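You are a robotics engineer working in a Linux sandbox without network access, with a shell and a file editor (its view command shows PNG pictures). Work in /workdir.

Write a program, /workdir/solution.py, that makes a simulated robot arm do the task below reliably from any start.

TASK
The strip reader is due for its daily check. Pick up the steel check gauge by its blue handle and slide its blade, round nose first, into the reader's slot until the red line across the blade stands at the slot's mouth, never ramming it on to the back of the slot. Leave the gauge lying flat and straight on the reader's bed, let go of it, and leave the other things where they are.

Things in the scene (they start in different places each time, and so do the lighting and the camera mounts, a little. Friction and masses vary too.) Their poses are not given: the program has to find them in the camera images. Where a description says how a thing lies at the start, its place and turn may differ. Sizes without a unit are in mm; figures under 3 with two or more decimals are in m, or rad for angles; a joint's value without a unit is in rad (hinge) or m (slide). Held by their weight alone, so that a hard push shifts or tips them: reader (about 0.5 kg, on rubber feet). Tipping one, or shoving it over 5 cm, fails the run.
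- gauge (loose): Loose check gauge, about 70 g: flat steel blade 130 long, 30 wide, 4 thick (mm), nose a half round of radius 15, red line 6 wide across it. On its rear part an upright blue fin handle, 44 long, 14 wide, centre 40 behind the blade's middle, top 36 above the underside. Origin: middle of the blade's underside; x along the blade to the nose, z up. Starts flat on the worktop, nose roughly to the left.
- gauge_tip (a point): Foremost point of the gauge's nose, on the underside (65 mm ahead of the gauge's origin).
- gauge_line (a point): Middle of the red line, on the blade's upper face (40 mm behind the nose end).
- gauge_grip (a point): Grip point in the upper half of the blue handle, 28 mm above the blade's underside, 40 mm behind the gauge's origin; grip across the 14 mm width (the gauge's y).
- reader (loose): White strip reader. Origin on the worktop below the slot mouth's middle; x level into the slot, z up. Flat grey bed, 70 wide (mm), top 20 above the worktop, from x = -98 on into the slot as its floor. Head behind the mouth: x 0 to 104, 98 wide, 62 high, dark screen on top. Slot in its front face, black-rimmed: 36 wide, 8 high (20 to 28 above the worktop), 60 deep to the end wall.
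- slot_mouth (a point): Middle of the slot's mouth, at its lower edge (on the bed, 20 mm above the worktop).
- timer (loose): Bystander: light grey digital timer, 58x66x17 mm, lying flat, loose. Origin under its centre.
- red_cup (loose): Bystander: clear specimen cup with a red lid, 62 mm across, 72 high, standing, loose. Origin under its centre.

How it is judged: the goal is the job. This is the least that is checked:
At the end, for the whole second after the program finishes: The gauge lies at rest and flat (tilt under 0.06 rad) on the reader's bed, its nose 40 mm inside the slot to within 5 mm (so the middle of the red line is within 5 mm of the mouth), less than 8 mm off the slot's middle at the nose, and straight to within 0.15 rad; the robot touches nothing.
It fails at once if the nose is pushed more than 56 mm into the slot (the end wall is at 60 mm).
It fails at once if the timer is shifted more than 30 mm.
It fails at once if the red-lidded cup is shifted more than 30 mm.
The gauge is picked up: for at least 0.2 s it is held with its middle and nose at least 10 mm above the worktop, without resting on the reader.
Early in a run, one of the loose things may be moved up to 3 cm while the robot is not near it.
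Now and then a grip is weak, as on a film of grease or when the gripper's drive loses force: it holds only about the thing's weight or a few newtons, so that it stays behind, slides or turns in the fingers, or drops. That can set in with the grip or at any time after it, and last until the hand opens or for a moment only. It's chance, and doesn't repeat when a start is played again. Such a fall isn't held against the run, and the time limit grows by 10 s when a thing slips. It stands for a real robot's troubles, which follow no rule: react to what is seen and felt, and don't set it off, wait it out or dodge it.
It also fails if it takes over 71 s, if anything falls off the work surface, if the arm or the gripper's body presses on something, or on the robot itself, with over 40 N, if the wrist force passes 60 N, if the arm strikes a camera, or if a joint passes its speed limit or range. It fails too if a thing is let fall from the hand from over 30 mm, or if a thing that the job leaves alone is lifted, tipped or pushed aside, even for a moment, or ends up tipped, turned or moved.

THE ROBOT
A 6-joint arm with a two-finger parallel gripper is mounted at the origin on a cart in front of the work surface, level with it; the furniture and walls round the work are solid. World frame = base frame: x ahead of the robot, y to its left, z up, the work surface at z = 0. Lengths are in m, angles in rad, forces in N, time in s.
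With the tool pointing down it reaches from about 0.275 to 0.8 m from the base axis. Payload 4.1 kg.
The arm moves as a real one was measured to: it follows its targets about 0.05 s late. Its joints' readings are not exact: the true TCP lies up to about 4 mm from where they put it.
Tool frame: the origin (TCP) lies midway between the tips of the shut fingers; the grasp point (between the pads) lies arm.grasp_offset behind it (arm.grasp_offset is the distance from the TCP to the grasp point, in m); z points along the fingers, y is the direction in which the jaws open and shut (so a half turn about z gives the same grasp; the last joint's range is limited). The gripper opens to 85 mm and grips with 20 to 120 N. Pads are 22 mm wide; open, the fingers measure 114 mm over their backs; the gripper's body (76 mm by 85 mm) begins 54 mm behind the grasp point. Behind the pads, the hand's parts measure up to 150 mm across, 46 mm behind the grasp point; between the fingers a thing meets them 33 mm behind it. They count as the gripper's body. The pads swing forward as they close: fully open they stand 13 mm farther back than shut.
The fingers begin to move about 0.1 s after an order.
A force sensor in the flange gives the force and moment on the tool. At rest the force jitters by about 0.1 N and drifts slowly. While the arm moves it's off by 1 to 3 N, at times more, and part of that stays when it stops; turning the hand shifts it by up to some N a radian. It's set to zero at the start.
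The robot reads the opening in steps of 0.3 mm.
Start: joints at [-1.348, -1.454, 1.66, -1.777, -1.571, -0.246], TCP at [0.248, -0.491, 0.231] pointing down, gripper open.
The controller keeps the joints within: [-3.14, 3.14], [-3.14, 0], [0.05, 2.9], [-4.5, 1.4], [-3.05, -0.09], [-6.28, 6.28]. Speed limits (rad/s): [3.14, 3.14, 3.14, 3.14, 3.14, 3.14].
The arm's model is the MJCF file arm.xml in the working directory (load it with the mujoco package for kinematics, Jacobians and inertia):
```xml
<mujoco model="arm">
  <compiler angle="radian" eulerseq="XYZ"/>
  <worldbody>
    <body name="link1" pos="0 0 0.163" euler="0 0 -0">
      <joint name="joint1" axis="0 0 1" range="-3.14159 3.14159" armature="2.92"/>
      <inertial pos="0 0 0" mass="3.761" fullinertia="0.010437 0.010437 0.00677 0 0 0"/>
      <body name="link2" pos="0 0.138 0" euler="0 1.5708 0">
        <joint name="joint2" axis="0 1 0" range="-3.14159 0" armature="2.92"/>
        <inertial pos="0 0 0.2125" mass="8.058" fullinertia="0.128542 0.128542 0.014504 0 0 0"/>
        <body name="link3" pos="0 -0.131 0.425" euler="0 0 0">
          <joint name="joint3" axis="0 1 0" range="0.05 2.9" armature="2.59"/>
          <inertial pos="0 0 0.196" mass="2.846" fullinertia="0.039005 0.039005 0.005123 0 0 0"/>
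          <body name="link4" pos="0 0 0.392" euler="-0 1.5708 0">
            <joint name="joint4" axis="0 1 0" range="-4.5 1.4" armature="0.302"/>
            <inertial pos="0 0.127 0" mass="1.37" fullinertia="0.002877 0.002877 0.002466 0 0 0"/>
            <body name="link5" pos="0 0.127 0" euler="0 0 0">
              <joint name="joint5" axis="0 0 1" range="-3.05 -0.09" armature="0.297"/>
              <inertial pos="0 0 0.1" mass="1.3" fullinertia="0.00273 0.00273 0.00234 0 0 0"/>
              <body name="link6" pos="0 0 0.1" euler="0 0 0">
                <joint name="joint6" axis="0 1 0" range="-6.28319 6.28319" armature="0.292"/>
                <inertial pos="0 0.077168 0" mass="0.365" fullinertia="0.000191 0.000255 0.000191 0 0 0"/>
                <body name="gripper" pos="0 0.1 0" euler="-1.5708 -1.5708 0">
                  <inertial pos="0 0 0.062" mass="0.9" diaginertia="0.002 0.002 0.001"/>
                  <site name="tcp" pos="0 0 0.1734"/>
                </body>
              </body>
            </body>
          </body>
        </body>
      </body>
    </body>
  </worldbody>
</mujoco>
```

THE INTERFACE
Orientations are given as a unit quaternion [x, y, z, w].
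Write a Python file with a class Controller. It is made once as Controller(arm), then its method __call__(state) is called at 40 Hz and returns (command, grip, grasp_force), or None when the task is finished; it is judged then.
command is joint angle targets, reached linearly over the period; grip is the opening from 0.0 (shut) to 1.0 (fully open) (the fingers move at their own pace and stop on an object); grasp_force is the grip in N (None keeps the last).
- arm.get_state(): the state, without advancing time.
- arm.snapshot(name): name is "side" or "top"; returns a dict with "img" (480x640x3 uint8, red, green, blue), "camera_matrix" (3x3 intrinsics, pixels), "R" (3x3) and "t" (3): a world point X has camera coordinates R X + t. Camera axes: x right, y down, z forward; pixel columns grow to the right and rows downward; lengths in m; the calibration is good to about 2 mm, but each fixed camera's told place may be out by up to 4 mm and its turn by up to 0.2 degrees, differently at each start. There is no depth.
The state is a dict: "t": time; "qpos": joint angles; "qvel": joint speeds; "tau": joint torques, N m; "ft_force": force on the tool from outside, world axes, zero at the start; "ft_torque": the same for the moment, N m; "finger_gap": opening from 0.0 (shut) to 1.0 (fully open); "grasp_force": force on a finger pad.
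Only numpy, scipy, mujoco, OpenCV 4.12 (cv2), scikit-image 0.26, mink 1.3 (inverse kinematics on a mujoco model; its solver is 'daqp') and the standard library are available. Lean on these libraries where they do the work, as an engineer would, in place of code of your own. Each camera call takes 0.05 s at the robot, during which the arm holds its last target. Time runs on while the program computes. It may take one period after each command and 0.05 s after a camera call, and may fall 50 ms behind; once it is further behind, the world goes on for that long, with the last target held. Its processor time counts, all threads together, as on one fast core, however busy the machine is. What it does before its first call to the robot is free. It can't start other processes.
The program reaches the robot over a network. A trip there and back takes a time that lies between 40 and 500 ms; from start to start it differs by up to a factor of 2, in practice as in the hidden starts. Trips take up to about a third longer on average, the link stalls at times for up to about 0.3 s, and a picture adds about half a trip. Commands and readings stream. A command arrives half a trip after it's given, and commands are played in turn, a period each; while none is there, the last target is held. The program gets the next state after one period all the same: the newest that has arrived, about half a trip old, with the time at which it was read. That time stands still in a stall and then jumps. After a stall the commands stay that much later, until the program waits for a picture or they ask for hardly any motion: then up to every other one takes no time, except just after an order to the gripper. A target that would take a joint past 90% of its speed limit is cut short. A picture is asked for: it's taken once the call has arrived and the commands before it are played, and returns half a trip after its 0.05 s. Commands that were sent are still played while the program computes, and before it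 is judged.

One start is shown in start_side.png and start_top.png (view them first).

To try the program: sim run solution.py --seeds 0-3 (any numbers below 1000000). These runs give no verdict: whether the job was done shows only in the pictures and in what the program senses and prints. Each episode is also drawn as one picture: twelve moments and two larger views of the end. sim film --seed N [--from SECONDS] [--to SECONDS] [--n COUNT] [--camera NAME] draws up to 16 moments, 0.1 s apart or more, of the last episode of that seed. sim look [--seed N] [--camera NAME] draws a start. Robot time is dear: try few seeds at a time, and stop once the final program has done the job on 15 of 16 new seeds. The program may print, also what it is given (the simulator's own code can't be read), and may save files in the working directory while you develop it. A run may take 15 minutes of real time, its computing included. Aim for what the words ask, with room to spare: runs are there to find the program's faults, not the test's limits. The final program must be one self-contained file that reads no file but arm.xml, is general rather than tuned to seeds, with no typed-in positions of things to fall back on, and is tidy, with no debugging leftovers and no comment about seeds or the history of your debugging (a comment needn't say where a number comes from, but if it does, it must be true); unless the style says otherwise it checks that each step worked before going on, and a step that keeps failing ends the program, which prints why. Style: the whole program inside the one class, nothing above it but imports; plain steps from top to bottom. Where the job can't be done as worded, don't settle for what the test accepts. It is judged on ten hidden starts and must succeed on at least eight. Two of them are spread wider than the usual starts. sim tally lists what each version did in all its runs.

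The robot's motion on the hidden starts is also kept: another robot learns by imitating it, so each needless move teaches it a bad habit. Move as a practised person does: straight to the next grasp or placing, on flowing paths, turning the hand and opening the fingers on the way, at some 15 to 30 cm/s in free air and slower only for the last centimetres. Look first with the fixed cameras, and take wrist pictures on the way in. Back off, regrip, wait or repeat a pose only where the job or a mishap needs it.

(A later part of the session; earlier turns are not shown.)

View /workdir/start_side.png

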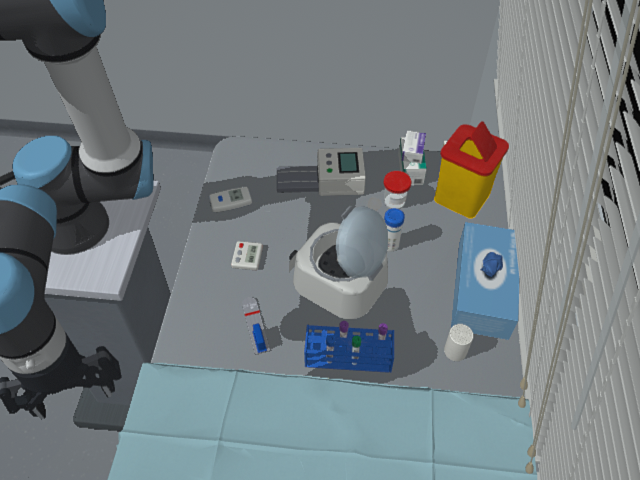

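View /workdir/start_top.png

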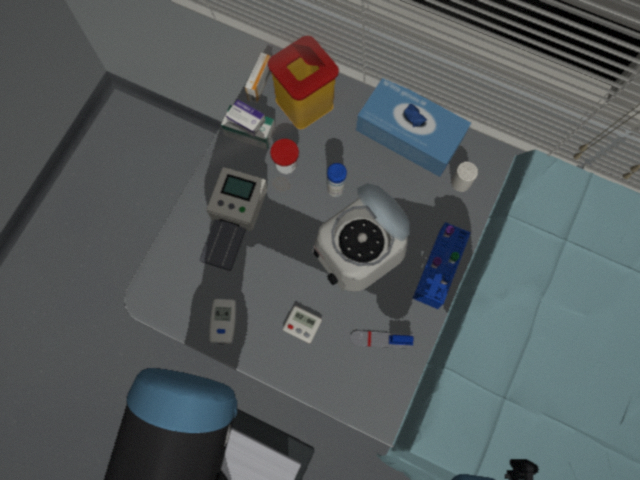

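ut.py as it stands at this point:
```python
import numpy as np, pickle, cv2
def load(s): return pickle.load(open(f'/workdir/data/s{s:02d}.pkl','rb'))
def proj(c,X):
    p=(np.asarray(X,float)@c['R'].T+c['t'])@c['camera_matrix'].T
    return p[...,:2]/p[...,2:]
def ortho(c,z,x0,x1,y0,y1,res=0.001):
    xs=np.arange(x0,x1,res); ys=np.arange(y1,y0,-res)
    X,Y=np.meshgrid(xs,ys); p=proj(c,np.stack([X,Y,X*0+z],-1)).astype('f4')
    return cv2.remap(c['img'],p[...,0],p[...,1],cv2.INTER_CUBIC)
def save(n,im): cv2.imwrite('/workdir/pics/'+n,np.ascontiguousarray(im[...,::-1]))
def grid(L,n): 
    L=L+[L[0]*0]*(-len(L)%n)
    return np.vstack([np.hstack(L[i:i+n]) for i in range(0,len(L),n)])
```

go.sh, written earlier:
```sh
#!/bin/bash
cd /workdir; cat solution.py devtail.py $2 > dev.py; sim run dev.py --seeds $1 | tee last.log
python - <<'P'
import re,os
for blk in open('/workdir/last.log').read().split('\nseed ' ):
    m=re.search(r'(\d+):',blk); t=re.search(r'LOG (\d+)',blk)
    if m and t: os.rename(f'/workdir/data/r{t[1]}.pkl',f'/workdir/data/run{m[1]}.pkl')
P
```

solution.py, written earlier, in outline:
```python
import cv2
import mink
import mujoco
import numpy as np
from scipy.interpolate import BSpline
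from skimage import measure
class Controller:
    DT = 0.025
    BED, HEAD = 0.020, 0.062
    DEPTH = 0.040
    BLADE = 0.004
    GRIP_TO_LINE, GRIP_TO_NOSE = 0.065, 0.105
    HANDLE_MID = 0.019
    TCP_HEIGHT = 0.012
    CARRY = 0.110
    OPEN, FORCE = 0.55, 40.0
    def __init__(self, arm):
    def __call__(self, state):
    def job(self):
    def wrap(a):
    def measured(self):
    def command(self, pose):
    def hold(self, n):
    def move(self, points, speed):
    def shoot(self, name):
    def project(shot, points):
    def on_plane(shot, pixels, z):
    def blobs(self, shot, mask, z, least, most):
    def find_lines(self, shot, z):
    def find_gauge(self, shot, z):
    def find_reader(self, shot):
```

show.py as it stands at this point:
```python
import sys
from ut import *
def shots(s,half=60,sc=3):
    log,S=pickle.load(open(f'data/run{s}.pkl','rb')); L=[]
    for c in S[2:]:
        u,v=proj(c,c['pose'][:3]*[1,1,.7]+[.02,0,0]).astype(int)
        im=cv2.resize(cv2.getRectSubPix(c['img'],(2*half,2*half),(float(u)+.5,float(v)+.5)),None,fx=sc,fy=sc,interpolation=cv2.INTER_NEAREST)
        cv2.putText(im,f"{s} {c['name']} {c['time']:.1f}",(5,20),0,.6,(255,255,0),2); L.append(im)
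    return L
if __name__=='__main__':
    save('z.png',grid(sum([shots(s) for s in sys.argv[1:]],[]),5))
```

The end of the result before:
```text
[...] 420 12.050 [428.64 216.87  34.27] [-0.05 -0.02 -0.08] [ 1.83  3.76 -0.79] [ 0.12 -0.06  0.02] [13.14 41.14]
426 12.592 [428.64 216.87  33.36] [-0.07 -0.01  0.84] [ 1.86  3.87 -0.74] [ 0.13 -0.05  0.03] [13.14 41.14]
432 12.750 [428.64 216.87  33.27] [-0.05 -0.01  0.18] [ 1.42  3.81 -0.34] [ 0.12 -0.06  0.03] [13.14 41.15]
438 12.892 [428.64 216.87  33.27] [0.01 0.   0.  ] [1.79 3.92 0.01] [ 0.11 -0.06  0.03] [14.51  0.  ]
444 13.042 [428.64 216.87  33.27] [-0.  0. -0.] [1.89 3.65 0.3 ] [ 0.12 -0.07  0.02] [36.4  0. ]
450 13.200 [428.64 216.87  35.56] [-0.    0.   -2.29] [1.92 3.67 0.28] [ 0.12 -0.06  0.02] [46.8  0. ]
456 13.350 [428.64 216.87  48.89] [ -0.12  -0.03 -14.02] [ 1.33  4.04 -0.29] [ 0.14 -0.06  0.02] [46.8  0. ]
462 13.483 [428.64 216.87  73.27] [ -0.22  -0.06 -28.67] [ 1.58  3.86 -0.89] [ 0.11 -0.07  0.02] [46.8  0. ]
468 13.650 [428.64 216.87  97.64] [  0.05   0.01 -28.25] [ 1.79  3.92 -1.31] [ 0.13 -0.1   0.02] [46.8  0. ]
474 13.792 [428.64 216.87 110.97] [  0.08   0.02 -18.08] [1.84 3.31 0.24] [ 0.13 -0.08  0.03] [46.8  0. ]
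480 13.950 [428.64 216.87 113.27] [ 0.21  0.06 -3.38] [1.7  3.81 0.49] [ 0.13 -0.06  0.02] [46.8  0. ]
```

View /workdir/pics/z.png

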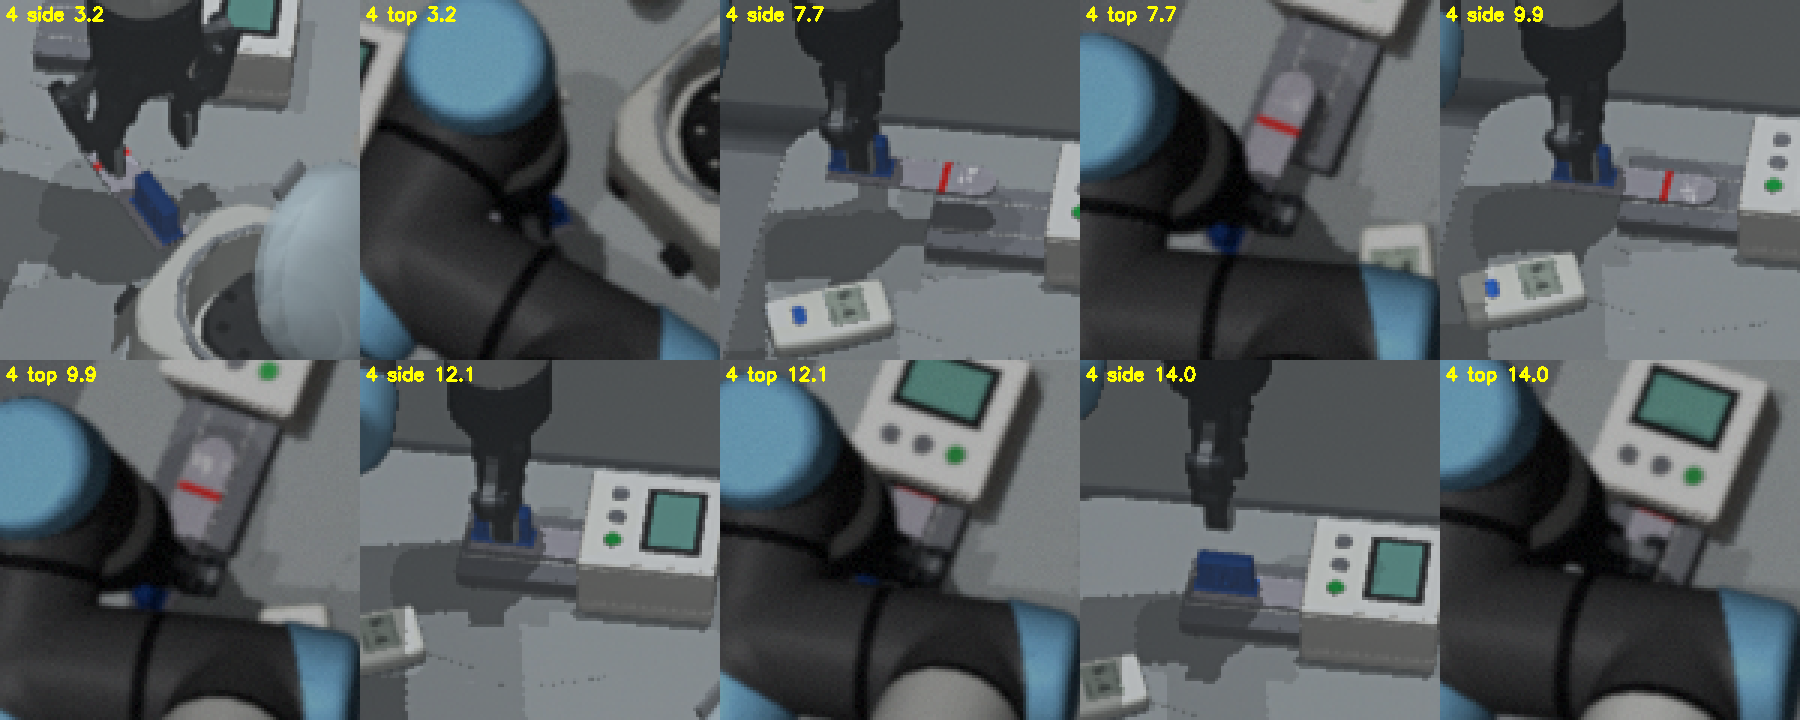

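```bash
cd /workdir; cat > solution.py <<'E'
import cv2
import mink
import mujoco
import numpy as np
from scipy.interpolate import BSpline
from skimage import measure


class Controller:
    """Slides the check gauge into the strip reader.

    The cameras and the joints are each some millimetres out, so the gauge is lined up
    against the reader as seen in the same pictures, and the bed's height is found by touch.
    Poses are [x, y, z, yaw]: the hand's at its TCP, the reader's at the slot's mouth, and
    the gauge's at the blade's underside, below the middle of the handle.
    The steps are generators that yield one command a period.
    """

    DT = 0.025
    UP = np.array([0.0, 0.0, 1.0, 0.0])
    BED, SCREEN = 0.020, 0.062        # heights on the reader
    DEPTH = 0.040                     # of the nose in the slot, with the line at the mouth
    TO_LINE, TO_NOSE = 0.065, 0.105   # from the handle's middle
    LINE_Z, HANDLE_Z = 0.004, 0.016   # red line, and middle of the blue, above the underside
    GRASP_Z = 0.012                   # TCP above the underside
    LOOK_Z = 0.110                    # TCP this far above the gauge leaves the handle in view
    CARRY_Z = 0.110                   # underside clears the bench's equipment
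    LAND = -0.010                     # depth of the nose where the gauge meets the bed
    FLOAT = 0.0012                    # blade above the bed while it slides in
    OPEN, FORCE = 0.5, 25.0
    FAST, NEAR, SLOW = 0.28, 0.14, 0.045
    TRIES = 5

    class Mishap(Exception):
        """A step did not work; the job goes on from wherever the gauge lies."""

    def __init__(self, arm):
        self.arm = arm
        model = mujoco.MjModel.from_xml_path("arm.xml")
        self.ik, self.fk = mink.Configuration(model), mink.Configuration(model)
        self.task = mink.FrameTask("tcp", "site", position_cost=1.0, orientation_cost=1.0)
        self.camera_error = {"side": np.zeros(3), "top": np.zeros(3)}
        self.bed_shift = np.zeros(4)  # arm's frame minus cameras' frame, at the bed
        self.reader = self.gauge = None
        self.grip = 1.0
        self.steps = self.job()

    def __call__(self, state):
        self.state = state
        return next(self.steps, None)

    # ---- the job ----

    def job(self):
        self.ik.update(self.state["qpos"])
        self.home = self.pose = self.measured()
        for _ in range(self.TRIES):
            try:
                if self.gauge is None:
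                    yield from self.survey()
                yield from self.reach()
                yield from self.grasp()
                if not self.in_line():
                    yield from self.carry()
                    yield from self.lay_on_bed()
                yield from self.slide_in()
                yield from self.let_go()
                self.check_seated()
                print("Done: the gauge lies in the slot with its line at the mouth.")
                return
            except self.Mishap as mishap:
                print(f"{self.state['t']:.1f} s: {mishap}")
        print(f"Giving up after {self.TRIES} tries.")

    def survey(self):
        """Find the reader and the gauge with both cameras, the arm out of their way."""
        if np.linalg.norm(self.pose - self.home) > 0.01:
            self.grip = self.OPEN
            over = np.r_[self.pose[:2], self.home[2], self.pose[3]]
            self.home = np.r_[self.home[:3], self.pose[3]]
            yield from self.move([over, self.home], self.FAST)
        shots = self.look("side", "top")
        if self.reader is None:
            raise self.Mishap("the reader is not to be seen")
        self.gauge = self.find_gauge(shots)
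        if self.gauge is None:
            raise self.Mishap("the gauge is not to be seen lying on its blade")

    def reach(self):
        """Bring the open hand over the handle and see whether that is still there."""
        self.grip = self.OPEN
        above = self.hand_at(self.gauge) + self.UP * (self.LOOK_Z - self.GRASP_Z)
        distance = np.linalg.norm((above - self.pose)[:2])
        if distance > 0.03 or self.pose[2] < above[2] - 0.05:
            yield from self.move([above + self.UP * min(0.06, distance / 3), above], self.FAST)
        shots = self.look("side")
        handle = self.find_handle(shots[0], self.gauge)
        if handle is not None and np.linalg.norm((handle - self.gauge[:3])) < 0.005:
            return
        seen = self.gauge_in(shots[0], self.gauge[2])
        if seen is None:
            yield from self.move([self.pose + self.UP * 0.12], self.FAST)
            seen = self.gauge_in(self.look("side")[0], self.gauge[2])
        if seen is None or np.linalg.norm((seen - self.gauge)[:2]) > 0.045:
            self.gauge = None
            raise self.Mishap("the gauge is no longer where it was")
        self.gauge = seen

    def grasp(self):
        """Come down astride the handle and close on it."""
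        goal = self.hand_at(self.gauge)
        if self.in_line():
            goal = goal + self.bed_shift
        path = [goal + self.UP * 0.06, goal + self.UP * 0.04]
        blocked = self.pressed(8.0)
        if self.gauge[2] == 0 or self.in_line():
            yield from self.move(path + [goal], self.NEAR, blocked)
        else:
            yield from self.move(path + [goal + self.UP * 0.014], self.NEAR, blocked)
            yield from self.creep(goal[2] + 0.003, 3.0)
        if blocked():
            yield from self.move([self.pose + self.UP * 0.08], self.NEAR)
            self.gauge = None
            raise self.Mishap("the fingers met something on the way down")
        self.grip = 0.0
        yield from self.settle_fingers(lambda gap: gap < 0.025)
        if not 0.011 < self.gap() < 0.017:
            yield from self.let_go()
            self.gauge = None
            raise self.Mishap("the fingers did not close on the handle")
        self.flip = np.pi * np.round((self.pose[3] - self.gauge[3]) / np.pi)
        self.hold_z = self.pose[2] - self.gauge[2]
        self.to_line = (self.gauge + self.ahead(self.gauge[3]) * self.TO_LINE - self.pose)[:2]

    def carry(self):
        """Lift the gauge and bring it, nose first, to above the end of the bed."""
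        start = self.pose
        hover = self.hand_on_bed(-0.038) + self.UP * 0.040
        top = self.hold_z + self.CARRY_Z
        path = [np.r_[start[:2], top + 0.015, start[3]], np.r_[hover[:2], top + 0.015, hover[3]], hover]
        yield from self.move(path, self.FAST, self.empty)
        self.check_held()

    def lay_on_bed(self):
        """See how the gauge hangs in the fingers, and lower it until it touches the bed."""
        shots = self.look("side", "top")
        self.check_held()
        ahead = self.ahead(self.pose[3] - self.flip)
        level = (self.pose + ahead * self.TO_LINE + self.UP * (self.LINE_Z - self.hold_z))[:3]
        line = self.find_line(shots, level, spread=(0.02, 0.004, 0.008))
        sag = 0.03 if line is None else level[2] - line[2]
        slipped = abs(sag) > 0.005 or self.gauge[2] != 0
        self.to_line = self.ahead(self.reader[3])[:2] * self.TO_LINE
        if line is not None:
            # Turning in the fingers keeps the line's distance from the pads' middle.
            below = self.hold_z + self.arm.grasp_offset - self.LINE_Z
            along = (line - self.pose[:3]) @ ahead[:3]
            flat = np.sqrt(max(along ** 2 + (below + sag) ** 2 - below ** 2, 0.0)) if slipped else along
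            self.to_line = (line - self.pose[:3] + ahead[:3] * (flat - along))[:2]
        goal = self.hand_on_bed(self.LAND, self.to_line)
        clear = goal + self.UP * (0.003 + 1.7 * max(sag, 0.0))
        yield from self.move([np.r_[goal[:2], (self.pose[2] + clear[2]) / 2, goal[3]], clear], 0.1, self.pressed(4.0))
        touch = yield from self.creep(goal[2] - 0.007, 1.5)
        self.check_held()
        if slipped or touch is None or touch > goal[2] + 0.005:
            touch = yield from self.creep(goal[2] - 0.004, 10.0)
            self.note_on_bed(self.BED + self.hold_z)
            yield from self.let_go()
            raise self.Mishap("the gauge sat askew in the fingers and has been laid down to regrip")
        self.hold_z = touch - self.BED
        self.note_on_bed(touch)

    def slide_in(self):
        """Line the blade up with the slot, just above the bed, and slide it in to its line."""
        yield from self.move([np.r_[self.pose[:2], self.BED + self.hold_z + self.FLOAT, self.pose[3]]], self.SLOW)
        shots = self.look("side")
        line = self.find_line(shots, np.r_[self.pose[:2] + self.to_line, self.BED + self.FLOAT + self.LINE_Z],
                              spread=(0.01, 0.002, 0.0005))
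        if line is not None:
            self.to_line = (line - self.pose[:3])[:2]
        end = self.hand_on_bed(self.DEPTH, self.to_line) + self.UP * self.FLOAT
        ahead = self.ahead(self.reader[3])
        left = (end - self.pose) @ ahead
        before = self.state["ft_force"]
        jammed = lambda: np.linalg.norm((self.state["ft_force"] - before)[:2]) > 3.5
        done = yield from self.move([end - ahead * left * 0.9, end - ahead * left * 0.7, end], self.SLOW, jammed)
        if not done:
            yield from self.move([self.measured() - ahead * 0.006], self.SLOW)
        yield from self.move([self.pose - self.UP * self.FLOAT], self.SLOW)
        self.note_on_bed(self.pose[2])

    def let_go(self):
        """Open the fingers and draw them up clear of the handle."""
        self.grip = self.OPEN
        yield from self.settle_fingers(lambda gap: gap > 0.024, still=False)
        yield from self.move([self.pose + self.UP * 0.08], self.FAST)

    def check_seated(self):
        """The line may be hidden by the reader's head now, so judge by the handle."""
        handle = self.find_handle(self.look("side")[0], self.gauge)
        if handle is None:
            self.gauge = None
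            raise self.Mishap("the gauge is not on the bed")
        self.gauge = np.r_[handle, self.gauge[3]]
        depth, across = self.in_slot(handle) + [self.TO_NOSE, 0.0]
        print(f"Nose {depth * 1000:.1f} mm in, handle {across * 1000:.1f} mm off the middle.")
        if abs(depth - self.DEPTH) > 0.003 or abs(across) > 0.005:
            raise self.Mishap("the gauge is not seated")

    def check_held(self):
        if self.empty():
            if np.linalg.norm((self.pose - self.gauge)[:2]) > 0.05:
                self.gauge = None
            raise self.Mishap("the gauge has slipped out of the fingers")

    def note_on_bed(self, z):
        """Remember where the held gauge lies, and how the arm's frame is offset there."""
        yaw = self.pose[3] - self.flip
        self.gauge = np.r_[self.pose[:2] + self.to_line, self.BED, yaw] - self.ahead(yaw) * self.TO_LINE
        left = self.ahead(yaw + np.pi / 2)
        self.bed_shift = left * ((self.pose - self.gauge) @ left) + self.UP * (z - self.BED - self.GRASP_Z)

    # ---- geometry ----

    @staticmethod
    def ahead(yaw):
        return np.array([np.cos(yaw), np.sin(yaw), 0.0, 0.0])

    @staticmethod
    def wrap(angle, period=2 * np.pi):
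        return (angle + period / 2) % period - period / 2

    def in_slot(self, point):
        """A point's place into and across the slot."""
        offset = point[:2] - self.reader[:2]
        return np.array([offset @ self.ahead(self.reader[3] + turn)[:2] for turn in (0, np.pi / 2)])

    def in_line(self):
        """Whether the gauge lies on the bed, pointing into the slot."""
        across = self.in_slot(self.gauge + self.ahead(self.gauge[3]) * self.TO_NOSE)[1]
        return self.gauge[2] == self.BED and abs(across) < 0.012 and abs(self.wrap(self.gauge[3] - self.reader[3])) < 0.2

    def hand_at(self, gauge):
        """The grasp on a gauge that needs the least turn of the hand."""
        yaw = self.pose[3] + self.wrap(gauge[3] - self.pose[3], np.pi)
        return np.r_[gauge[:2], gauge[2] + self.GRASP_Z, yaw]

    def hand_on_bed(self, depth, to_line=None):
        """The hand's pose with the held gauge on the bed and its nose at this depth."""
        ahead = self.ahead(self.reader[3])[:2]
        to_line = ahead * self.TO_LINE if to_line is None else to_line
        yaw = self.pose[3] + self.wrap(self.reader[3] + self.flip - self.pose[3])
        return np.r_[self.reader[:2] + ahead * (depth - self.DEPTH) - to_line, self.BED + self.hold_z, yaw]

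    # ---- motion and touch ----

    def measured(self):
        self.fk.update(self.state["qpos"])
        tcp = self.fk.get_transform_frame_to_world("tcp", "site").as_matrix()
        yaw = np.arctan2(tcp[1, 0], tcp[0, 0])
        if hasattr(self, "pose"):
            yaw = self.pose[3] + self.wrap(yaw - self.pose[3])
        return np.r_[tcp[:3, 3], yaw]

    def gap(self):
        return self.state["finger_gap"] * 0.085

    def empty(self):
        return self.gap() < 0.008

    def pressed(self, limit):
        """A test for the upward force having grown by more than limit from now."""
        before = self.state["ft_force"][2]
        return lambda: self.state["ft_force"][2] - before > limit

    def command(self, pose):
        self.pose = np.array(pose)
        down = mink.SO3.from_rpy_radians(np.pi, 0.0, pose[3])
        self.task.set_target(mink.SE3.from_rotation_and_translation(down, self.pose[:3]))
        for _ in range(2):
            self.ik.integrate_inplace(mink.solve_ik(self.ik, [self.task], 1.0, "daqp", 1e-9), 1.0)
        return self.ik.q, self.grip, self.FORCE

    def move(self, points, speed, stop=lambda: False):
        """Follow the spline with these control points; brake and return False on stop()."""
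        points = np.array([self.pose, *points])
        degree = min(2, len(points) - 1)
        knots = np.r_[[0] * degree, np.linspace(0, 1, len(points) - degree + 1), [1] * degree]
        path = BSpline(knots, points, degree)(np.linspace(0, 1, 200))
        pieces = np.linalg.norm(np.diff(path, axis=0) * [1, 1, 1, 0.17], axis=1)
        along = np.r_[0, np.cumsum(pieces + 1e-9)]
        ramp = min(0.15 + speed, 0.03 + np.sqrt(along[-1] / 0.8))
        count = int(np.ceil(max(along[-1] / speed + ramp, 2 * ramp) / self.DT))
        t = (np.arange(count) + 0.5) * self.DT
        strides = np.sin(np.pi / 2 * np.minimum(1, np.minimum(t, t[::-1]) / ramp)) ** 2
        done, brake, stopping = 0.0, 1.0, False
        for stride in strides * along[-1] / strides.sum():
            stopping = stopping or stop()
            if stopping:
                brake -= min(1.0, 0.04 / speed)
                if brake <= 0:
                    break
            done += stride * brake
            yield self.command([np.interp(done, along, column) for column in path.T])
        return not stopping

    def creep(self, floor, limit):
        """Feel downwards; return the TCP's height at the touch, or None on reaching floor.

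        The target never leads the last reading by much, whatever the link's delay.
        """
        touched = self.pressed(limit)
        lead = 0.0015
        for _ in range(int(10 / self.DT)):
            z = self.measured()[2]
            if touched():
                yield self.command(np.r_[self.pose[:2], z, self.pose[3]])
                return z
            if z < floor + 0.0003:
                break
            target = min(self.pose[2], max(self.pose[2] - 0.012 * self.DT, z - lead, floor))
            yield self.command(np.r_[self.pose[:2], target, self.pose[3]])
        return None

    def settle_fingers(self, there, still=True):
        """Hold the pose until the gap is as wanted and, if asked, has stopped changing."""
        since, last = self.state["t"], self.gap()
        for _ in range(int(2 / self.DT)):
            yield self.command(self.pose)
            if abs(self.gap() - last) > 0.0004:
                since, last = self.state["t"], self.gap()
            if there(self.gap()) and (not still or self.state["t"] - since > 0.07):
                return

    # ---- vision ----

    def shoot(self, name):
        return self.arm.snapshot(name)

    def look(self, *names):
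        """Take pictures and update the reader's pose.

        Where both cameras see the reader, their told places are corrected to agree on it.
        """
        shots = {name: self.shoot(name) for name in names}
        self.state = self.arm.get_state()
        seen = {name: self.find_reader(shot) for name, shot in shots.items()}
        seen = {name: pose for name, pose in seen.items() if pose is not None}
        if len(seen) == 2 and np.linalg.norm((seen["side"] - seen["top"])[:2]) < 0.02:
            self.reader = seen["side"].copy()
            self.reader[:3] = (seen["side"] + seen["top"])[:3] / 2
            self.reader[3] += self.wrap(seen["top"][3] - seen["side"][3]) / 2
            self.camera_error = {name: (pose - self.reader)[:3] for name, pose in seen.items()}
        elif seen:
            name, pose = next(iter(seen.items()))
            self.reader = pose - np.r_[self.camera_error[name], 0.0]
        for name, shot in shots.items():
            shot["t"] = shot["t"] + shot["R"] @ self.camera_error[name]
        return list(shots.values())

    @staticmethod
    def eye(shot):
        return -shot["R"].T @ shot["t"]

    def on_plane(self, shot, pixels, z):
        """World points at height z seen at these (row, column) pixels."""
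        pixels = np.asarray(pixels, float)
        rays = np.stack([pixels[..., 1], pixels[..., 0], np.ones_like(pixels[..., 0])], -1)
        rays = rays @ np.linalg.inv(shot["camera_matrix"]).T @ shot["R"]
        return self.eye(shot) + rays * (z - self.eye(shot)[2]) / rays[..., 2:]

    def triangulate(self, sightings, guess, spread, yaw=0.0):
        """The point nearest the (shot, point) lines of sight, drawn to guess as spread allows."""
        axes = np.array([self.ahead(yaw)[:3], self.ahead(yaw + np.pi / 2)[:3], self.UP[:3]])
        rows, misses = [axes / np.array(spread)[:, None]], [np.zeros(3)]
        for shot, point in sightings:
            ray = point - self.eye(shot)
            rows.append((np.eye(3) - np.outer(ray, ray) / (ray @ ray)) / 0.0007)
            misses.append(rows[-1] @ (point - guess))
        return guess + np.linalg.lstsq(np.vstack(rows), np.concatenate(misses), rcond=None)[0]

    @staticmethod
    def blobs(mask, least, most):
        return [blob for blob in measure.regionprops(measure.label(mask)) if least <= blob.area <= most]

    def red_lines(self, shot, z):
        """Middles and directions of the red marks that are shaped like the gauge's line."""
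        r, g, b = cv2.split(shot["img"].astype(np.float32))
        redness = r - np.maximum(g, b)
        lines = []
        for blob in self.blobs(redness > np.maximum(18, 0.2 * r), 12, 130):
            points, weights = self.on_plane(shot, blob.coords, z), redness[tuple(blob.coords.T)]
            variances, axes = np.linalg.eigh(np.cov(points[:, :2].T, aweights=weights))
            width, length = np.sqrt(12 * np.abs(variances))
            if 0.026 < length < 0.038 and width < 0.012:
                lines.append((np.average(points, 0, weights), axes[:, 1]))
        return lines

    def blue_handles(self, shot, z):
        """Middles of the blue patches that are sized like the gauge's handle."""
        r, g, b = cv2.split(shot["img"].astype(np.float32))
        blue = (b - r > np.maximum(18, 0.35 * b)) & (g < 0.75 * b)
        return [self.on_plane(shot, blob.centroid, z) for blob in self.blobs(blue, 120, 700)]

    @staticmethod
    def nearest(points, guess, limit):
        points = [point for point in points if np.linalg.norm(point - guess) < limit]
        return min(points, key=lambda point: np.linalg.norm(point - guess), default=None)

    def find_line(self, shots, guess, spread):
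        """The held gauge's red line near guess; spread is along, across and up."""
        seen = [(shot, self.nearest([m for m, _ in self.red_lines(shot, guess[2])], guess, 0.06)) for shot in shots]
        seen = [(shot, point) for shot, point in seen if point is not None]
        return self.triangulate(seen, guess, spread, self.reader[3]) if seen else None

    def find_handle(self, shot, gauge):
        """The place of a gauge near this pose, from its handle alone."""
        lift = self.UP[:3] * self.HANDLE_Z
        handle = self.nearest(self.blue_handles(shot, gauge[2] + self.HANDLE_Z), gauge[:3] + lift, 0.06)
        return None if handle is None else np.r_[handle[:2], gauge[2]]

    def marks(self, shot, z):
        """The handle and the line of a gauge lying at about height z."""
        handles = self.blue_handles(shot, z + self.HANDLE_Z)
        for line, direction in self.red_lines(shot, z + self.LINE_Z):
            for handle in handles:
                axis = (line - handle)[:2]
                length = np.linalg.norm(axis)
                if abs(length - self.TO_LINE) < 0.018 and abs(direction @ axis) < 0.4 * length:
                    return handle, line
        return None

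    def gauge_from(self, handle, line, z):
        yaw = np.arctan2(line[1] - handle[1], line[0] - handle[0])
        return np.r_[(handle + line)[:2] / 2, z, yaw] - self.ahead(yaw) * self.TO_LINE / 2

    def gauge_in(self, shot, z):
        """The gauge's pose from one picture, if it lies flat at height z."""
        marks = self.marks(shot, z)
        if marks is None or abs(np.linalg.norm((marks[1] - marks[0])[:2]) - self.TO_LINE) > 0.006:
            return None
        return self.gauge_from(*marks, z)

    def find_gauge(self, shots):
        """The gauge's pose, flat on the worktop or the bed, or else propped up on something."""
        marks = [self.marks(shot, 0.0) for shot in shots]
        if any(pair is None for pair in marks):
            poses = [self.gauge_in(shot, 0.0) for shot in shots]
            return next((pose for pose in poses if pose is not None), None)
        handle, line = (self.triangulate(zip(shots, points), points[0], (1, 1, 1)) for points in zip(*marks))
        heights = np.array([handle[2] - self.HANDLE_Z, line[2] - self.LINE_Z])
        for z in (0.0, self.BED):
            if abs(heights - z).max() < 0.007:
                handle, line = (np.mean(points, 0) for points in zip(*(self.marks(shot, z) for shot in shots)))
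                return self.gauge_from(handle, line, z)
        return np.r_[handle[:2], max(heights[0], 0.001), self.gauge_from(handle, line, 0.0)[3]]

    def find_reader(self, shot):
        """The reader's pose, from its teal screen and the green button beside that."""
        hue, sat, val = cv2.split(cv2.cvtColor(shot["img"], cv2.COLOR_RGB2HSV))
        buttons = self.blobs((hue > 50) & (hue < 76) & (sat > 110) & (val > 25), 7, 80)
        screens = self.blobs((hue > 70) & (hue < 95) & (sat > 50) & (sat < 150) & (val > 25), 150, 800)
        for screen in (self.on_plane(shot, blob.centroid, self.SCREEN) for blob in screens):
            for button in (self.on_plane(shot, blob.centroid, self.SCREEN) for blob in buttons):
                if abs(np.linalg.norm(screen - button) - 0.050) < 0.007:
                    yaw = np.arctan2(*(screen - button)[1::-1]) - np.arctan2(0.024, 0.044)
                    pose = self.fit_reader(shot, np.r_[screen[:2], self.BED, yaw] - self.ahead(yaw) * 0.068)
                    if pose is not None:
                        return pose
        return None

    def fit_reader(self, shot, pose):
        """Refine the pose by aligning a drawing of the head's top with the rectified picture."""
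        cell, corner = 0.001, np.array([0.010, -0.041])
        x, y = np.meshgrid(corner[0] + cell * np.arange(87), corner[1] + cell * np.arange(83))
        inside = lambda margin: np.clip(0.5 + margin / cell, 0, 1)
        panel = lambda a, b: inside(np.minimum(a - abs(x - 0.0683), b - abs(y)))
        buttons = sum(inside(0.0068 - np.hypot(x - 0.0241, y - at)) for at in (-0.024, 0.0, 0.024))
        drawing = 1 - 0.85 * panel(0.0227, 0.0325) + 0.4 * panel(0.0173, 0.0272) - 0.55 * buttons
        drawing = cv2.GaussianBlur(drawing.astype(np.float32), (0, 0), 1.5)
        grey = cv2.cvtColor(shot["img"], cv2.COLOR_RGB2GRAY).astype(np.float32)
        for _ in range(2):
            ahead, left = self.ahead(pose[3]), self.ahead(pose[3] + np.pi / 2)
            world = np.r_[pose[:2], self.SCREEN] + x[..., None] * ahead[:3] + y[..., None] * left[:3]
            rays = (world @ shot["R"].T + shot["t"]) @ shot["camera_matrix"].T
            seen = cv2.remap(grey, (rays[..., :2] / rays[..., 2:]).astype(np.float32), None, cv2.INTER_LINEAR)
            try:
                score, warp = cv2.findTransformECC(drawing, seen, np.eye(2, 3, dtype=np.float32), cv2.MOTION_EUCLIDEAN,
                                                   (cv2.TERM_CRITERIA_COUNT | cv2.TERM_CRITERIA_EPS, 30, 1e-5), None, 1)
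            except cv2.error:
                return None
            shift = warp @ np.r_[-corner / cell, 1] * cell + corner
            pose = pose + ahead * shift[0] + left * shift[1] + [0, 0, 0, np.arctan2(warp[1, 0], warp[0, 0])]
        self.score = score
        return pose if score > 0.85 else None
E
cat > devtail.py <<'E'

import pickle, time
np.set_printoptions(precision=1, suppress=True, linewidth=200)
Base = Controller
class Controller(Base):
    def __init__(self, arm):
        super().__init__(arm); self.log=[]; self.shots=[]; self.tag='%d'%(time.time_ns()//10**6); self.weak=False
    def shoot(self, name):
        s=super().shoot(name); self.shots.append(dict(s,name=name,time=self.state['t'],pose=self.pose.copy(),n=len(self.log))); return s
    def find_line(self, shots, guess, spread):
        r=super().find_line(shots,guess,spread)
        n=[int(self.nearest([m for m,_ in self.red_lines(s,guess[2])],guess,.06) is not None) for s in shots]
        print(' %.1f line'%self.state['t'],n,None if r is None else (r-guess)*1000,'reader',self.reader*1000); return r
    def survey(self):
        yield from super().survey(); print(' %.1f survey'%self.state['t'],self.gauge*1000,'reader',self.reader*1000)
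    def reach(self):
        g=self.gauge.copy(); yield from super().reach()
        if np.any(g!=self.gauge): print(' %.1f MOVED'%self.state['t'],(self.gauge-g)*1000)
    def creep(self,floor,limit):
        t=self.state['t']; z0=self.pose[2]; z=yield from super().creep(floor,limit); print(' %.1f creep %.2fs from %.1f'%(t,self.state['t']-t,z0*1000),z and round(z*1000,1)); return z
    def __call__(self, st):
        try: out=super().__call__(st)
        except Exception:
            import traceback; print(traceback.format_exc()); out=None
        self.log.append(np.r_[st['t'],self.pose,self.measured(),st['ft_force'],st['ft_torque'],st['finger_gap']*85,st['grasp_force'],self.grip])
        if out is None:
            pickle.dump((np.array(self.log),self.shots),open('/workdir/data/r%s.pkl'%self.tag,'wb')); print('LOG',self.tag)
        return out
E
cat > off.py <<'E'
from ut import *; import time,sys,glob
from solution import Controller
np.set_printoptions(precision=1, suppress=True, linewidth=200)
class A:
    def snapshot(s,n): return dict(s.d[n])
    def get_state(s): return {}
for s in range(16):
    a=A(); a.d=load(s); C=Controller(a); t=time.time()
    sh=C.look('side','top'); g=C.find_gauge(sh)
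    m=[C.marks(x,0) for x in sh]
    h,l=(C.triangulate(zip(sh,p),p[0],(1,1,1)) for p in zip(*m))
    print(s,g*1000,'z',round(h[2]*1000,1),round(l[2]*1000,1),'side handle',(C.find_handle(sh[0],g)-g[:3])*1000,[round(np.linalg.norm((b-a)[:2])*1000,1).item() for a,b in m])
E
python off.py
```

```text
0 [430.6 -13.8   0.  845.4] z 16.1 1.9 side handle [0.8 0.4 0. ] [64.8, 66.5]
1 [  410.8   -66.9     0.  -1041.9] z 16.2 4.7 side handle [ 0.1 -0.   0. ] [64.6, 64.9]
2 [ 473.9   25.2    0.  1945.1] z 13.8 1.2 side handle [ 1.2 -0.9  0. ] [65.9, 66.6]
3 [ 434.9   79.6    0.  -657.4] z 17.8 5.3 side handle [0.1 1.2 0. ] [65.7, 65.6]
4 [ 502.3   45.8    0.  2244.8] z 13.9 2.1 side handle [ 0.4 -0.6  0. ] [65.1, 65.0]
5 [  458.5  -248.8     0.  -3132.2] z 10.0 -1.5 side handle [ 0.8 -1.8  0. ] [65.2, 64.1]
6 [ 438.7 -161.7    0.  1504.5] z 16.0 4.2 side handle [ 0.  -0.3  0. ] [65.8, 65.7]
7 [423.  -93.8   0.  985.9] z 17.1 3.6 side handle [0.5 0.5 0. ] [64.9, 66.6]
8 [ 384.4 -200.7    0.   896.5] z 17.0 3.7 side handle [-0.1  0.2  0. ] [65.5, 66.2]
9 [ 462.3 -196.     0.  1868. ] z 10.3 0.9 side handle [ 1.7 -1.8  0. ] [66.7, 64.9]
10 [  525.2    95.      0.  -2604. ] z 16.1 1.3 side handle [0.4 0.3 0. ] [65.7, 63.9]
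11 [ 398.4 -247.8    0.  1425.4] z 9.8 -0.5 side handle [ 1.2 -2.   0. ] [65.8, 65.0]
12 [431.   54.9   0.  511.2] z 16.7 1.1 side handle [0.4 0.7 0. ] [64.9, 66.6]
13 [499.   74.7   0.  164.8] z 17.5 5.3 side handle [0.  0.8 0. ] [65.1, 66.3]
14 [ 404.8 -208.7    0.  1301.7] z 15.9 4.4 side handle [0.4 0.1 0. ] [65.4, 65.4]
15 [  465.3  -200.2     0.  -1872.1] z 16.2 4.1 side handle [-0.1 -0.   0. ] [64.8, 65.2]
```

```bash
cd /workdir; python - <<'E'
s=open('solution.py').read()
s=s.replace("heights = np.array([handle[2] - self.HANDLE_Z, line[2] - self.LINE_Z])","heights = np.maximum([handle[2] - self.HANDLE_Z, line[2] - self.LINE_Z], 0.0)")
open('solution.py','w').write(s)
E
./go.sh 0-3
```

```text
seed 0: ran (13.96 s, 0.12 s of it while the program computed)
  peaks (forces smoothed over 0.04 s; joint_speed as a share of its limit): {'wrist_N': 11.68, 'joint_speed': 0.43}
  printed:
     0.5 survey [430.6 -13.8   0.  845.4] reader [471.5 253.8  20.  -41.8]
     7.4 line [1, 1] [-3.1  1.9 -2.3] reader [471.5 253.8  20.  -41.8]
     8.2 creep 1.12s from 38.9 32.9
     9.8 line [1] [ 0.3 -1.2 -0.1] reader [471.5 253.8  20.  -39.9]
    Nose 39.6 mm in, handle 4.1 mm off the middle.
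    Done: the gauge lies in the slot with its line at the mouth.
    LOG 1799215684022
seed 1: ran (13.27 s, 0.13 s of it while the program computed)
  peaks (forces smoothed over 0.04 s; joint_speed as a share of its limit): {'wrist_N': 14.33, 'joint_speed': 0.27}
  printed:
     0.5 survey [  410.8   -66.9     0.  -1041.9] reader [550.7 247.6  20.  423.7]
     7.2 line [1, 0] [1.9 1.  0.4] reader [550.7 247.6  20.  423.7]
     8.0 creep 0.66s from 35.0 32.6
     9.1 line [1] [0.1 0.9 0. ] reader [550.7 247.6  20.  426.3]
    Nose 40.3 mm in, handle 3.9 mm off the middle.
    Done: the gauge lies in the slot with its line at the mouth.
    LOG 1799215684309
seed 2: ran (13.91 s, 0.12 s of it while the program computed)
  peaks (forces smoothed over 0.04 s; joint_speed as a share of its limit): {'wrist_N': 7.77, 'joint_speed': 0.54}
  printed:
     0.4 survey [ 473.9   25.2    0.  1945.1] reader [516.  208.2  20.    1.3]
     7.5 line [1, 1] [-2.7  4.4 -2.5] reader [525.5 235.6  20.    0.4]
     8.3 creep 1.09s from 39.2 33.0
     9.8 line [1] [ 0.5 -1.4 -0.1] reader [525.5 235.6  20.    3.3]
    Nose 39.6 mm in, handle 3.3 mm off the middle.
    Done: the gauge lies in the slot with its line at the mouth.
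    LOG 1799215683958
seed 3: ran (14.01 s, 0.1 s of it while the program computed)
  peaks (forces smoothed over 0.04 s; joint_speed as a share of its limit): {'wrist_N': 14.53, 'joint_speed': 0.27}
  printed:
     0.5 survey [ 434.9   79.6    0.  -657.4] reader [563.9 236.8  20.  244.2]
     7.2 line [1, 0] [-1.  -1.  -2.9] reader [563.9 236.8  20.  244.1]
     8.0 creep 1.39s from 39.9 32.5
     9.8 line [1] [ 0.3 -1.6 -0.1] reader [563.9 236.8  20.  243.3]
    Nose 40.0 mm in, handle 1.4 mm off the middle.
    Done: the gauge lies in the slot with its line at the mouth.
    LOG 1799215684034
seed 0 drawn, picture: /workdir/pics/film_26_0.png
seed 1 drawn, picture: /workdir/pics/film_26_1.png
seed 2 drawn, picture: /workdir/pics/film_26_2.png
seed 3 drawn, picture: /workdir/pics/film_26_3.png
4 run
```

```bash
cd /workdir; sed -i 's/half=60,sc=3/half=48,sc=4/' show.py; python show.py 0 1 2 3; python - <<'E'
from ut import *
from solution import Controller
np.set_printoptions(precision=1, suppress=True, linewidth=200,threshold=99999)
class A:
    def snapshot(s,n): return dict(s.d.pop(0))
    def get_state(s): return {}
for s in range(4):
    log,S=pickle.load(open(f'data/run{s}.pkl','rb'))
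    a=A(); a.d=S[:2]; C=Controller(a); C.look('side','top')
    print('seed',s)
    for c in S:
        r=C.find_reader(c); 
        if r is None: print(c['name'],None); continue
        C.reader=r; z=c['pose'][2]-0.0125
        print(c['name'],'%.1f'%c['time'],r*1000,'%.3f'%C.score,[ (C.in_slot(m)*1000) for m,_ in C.red_lines(c,z+.004) if abs(C.in_slot(m)[1])<.03],[C.in_slot(m)*1000 for m in C.blue_handles(c,.036) if abs(C.in_slot(m)[1])<.03])
    n=S[-2]['n']; print((log[n:n+110:7,9:12]-log[n+1,9:12]).T)
E
```

View /workdir/pics/z.png

```text
seed 0
side 0.0 [468.3 255.   20.  -40. ] 0.988 [] []
top 0.0 [474.7 252.5  20.  -43.7] 0.993 [] []
side 3.0 [468.3 255.   20.  -39.9] 0.989 [] []
side 6.8 [468.3 255.   20.  -40. ] 0.989 [array([-80.9,  -0.4])] []
top 6.8 [474.7 252.5  20.  -43.5] 0.993 [array([-81.1,   1.2])] []
side 9.4 [468.3 255.   20.  -39.9] 0.989 [array([-49.5,  -1.8])] []
side 12.3 [468.3 255.   20.  -40.1] 0.988 [] [array([-65.4,   4.1])]
[[-2.4  0.2  0.1 -0.  -0.   0.6 -0.2  0.3 -0.2 -0.5  0.1 -0.1 -0.1  0.3  0.2]
 [-0.1  0.   1.1  0.2  0.8 -0.1  0.2  0.6  0.5  0.6  0.6  0.7  0.3  1.2  0.8]
 [12.7  0.1 -0.4 -0.2 -0.1  0.1 -0.1 -0.7 -0.5 -0.   0.7  0.8 -0.3 -1.2  1.6]]
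seed 1
side 0.0 [553.3 244.1  20.  426.3] 0.989 [] []
top 0.0 [548.1 251.   20.  421. ] 0.990 [] []
side 2.7 [553.3 244.1  20.  426.3] 0.989 [] []
side 6.7 [553.3 244.1  20.  426.6] 0.988 [array([-75.6,   1. ])] []
top 6.7 [548.1 251.   20.  420.8] 0.990 [] []
side 8.8 [553.3 244.1  20.  426.3] 0.988 [array([-49.5,   1.1])] []
side 11.6 [553.3 244.1  20.  426.3] 0.989 [] [array([-64.7,   3.9])]
[[ 0.5  0.2 -0.7 -0.3 -0.4 -0.3  0.3  0.   0.5 -0.2  0.1  0.4  0.  -0.1  0.1]
 [ 0.2  0.2 -0.2  0.3 -0.4 -0.2 -0.4 -0.3  0.4  0.  -0.1  0.2  0.2  1.  -0.1]
 [ 9.8  0.   0.2  0.4  0.4 -0.2  0.4  0.5  0.2  0.1  0.5  0.8  0.2 -0.6  2.1]]
seed 2
side 0.0 [514.6 210.2  20.    3.4] 0.983 [] []
top 0.0 [517.5 206.2  20.   -0.8] 0.989 [] []
side 3.0 [524.  237.6  20.    3.3] 0.980 [] []
side 7.0 [524.  237.6  20.    3.2] 0.982 [array([-80.4,   2.1])] []
top 7.0 [527.  233.7  20.   -2.3] 0.989 [array([284.3, -16.6]), array([-80.9,   3.7])] []
side 9.5 [524.  237.6  20.    3.3] 0.982 [array([-49.4,  -2.1])] []
side 12.3 [524.  237.6  20.    3.6] 0.982 [] [array([-65.4,   3.3])]
[[-1.9  0.1  0.7  0.3 -0.3  0.4 -0.2 -0.1  0.5 -0.3 -0.1 -0.   0.1  0.5  0.8]
 [-0.3 -0.2 -0.6 -0.3 -0.2  0.2 -0.8 -0.4  0.  -0.5 -0.4 -0.5 -0.5 -0.  -0.6]
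 [11.5  0.4  0.  -0.4  0.2 -0.1  0.   0.5  0.5  0.3  1.2  1.3 -0.2 -0.3  1.1]]
seed 3
side 0.0 [565.3 236.1  20.  243.5] 0.987 [] []
top 0.0 [562.5 237.4  20.  245. ] 0.986 [] []
side 3.2 [565.3 236.1  20.  243.3] 0.987 [] []
side 6.7 [565.3 236.1  20.  243.4] 0.987 [array([-79.5,  -3.1])] []
top 6.7 [562.5 237.4  20.  244.8] 0.986 [] []
side 9.5 [565.3 236.1  20.  243.3] 0.987 [array([-50.1,  -2.1])] []
side 12.3 [565.3 236.1  20.  243.5] 0.987 [] [array([-65. ,   1.4])]
[[-3.8 -0.2 -0.2 -0.6 -0.4  0.  -0.1 -0.3  0.5 -0.  -1.6 -0.3 -0.1 -0.3 -0.3]
 [-0.8 -0.1 -0.1 -0.2  0.2 -0.3 -0.2 -0.   0.2  0.1 -0.3  0.2  0.2 -0.2  0.3]
 [15.6 -0.1 -0.1 -0.3 -0.1 -0.2 -0.1  0.2  0.  -0.   4.8  0.7 -0.  -0.2  1.8]]
```

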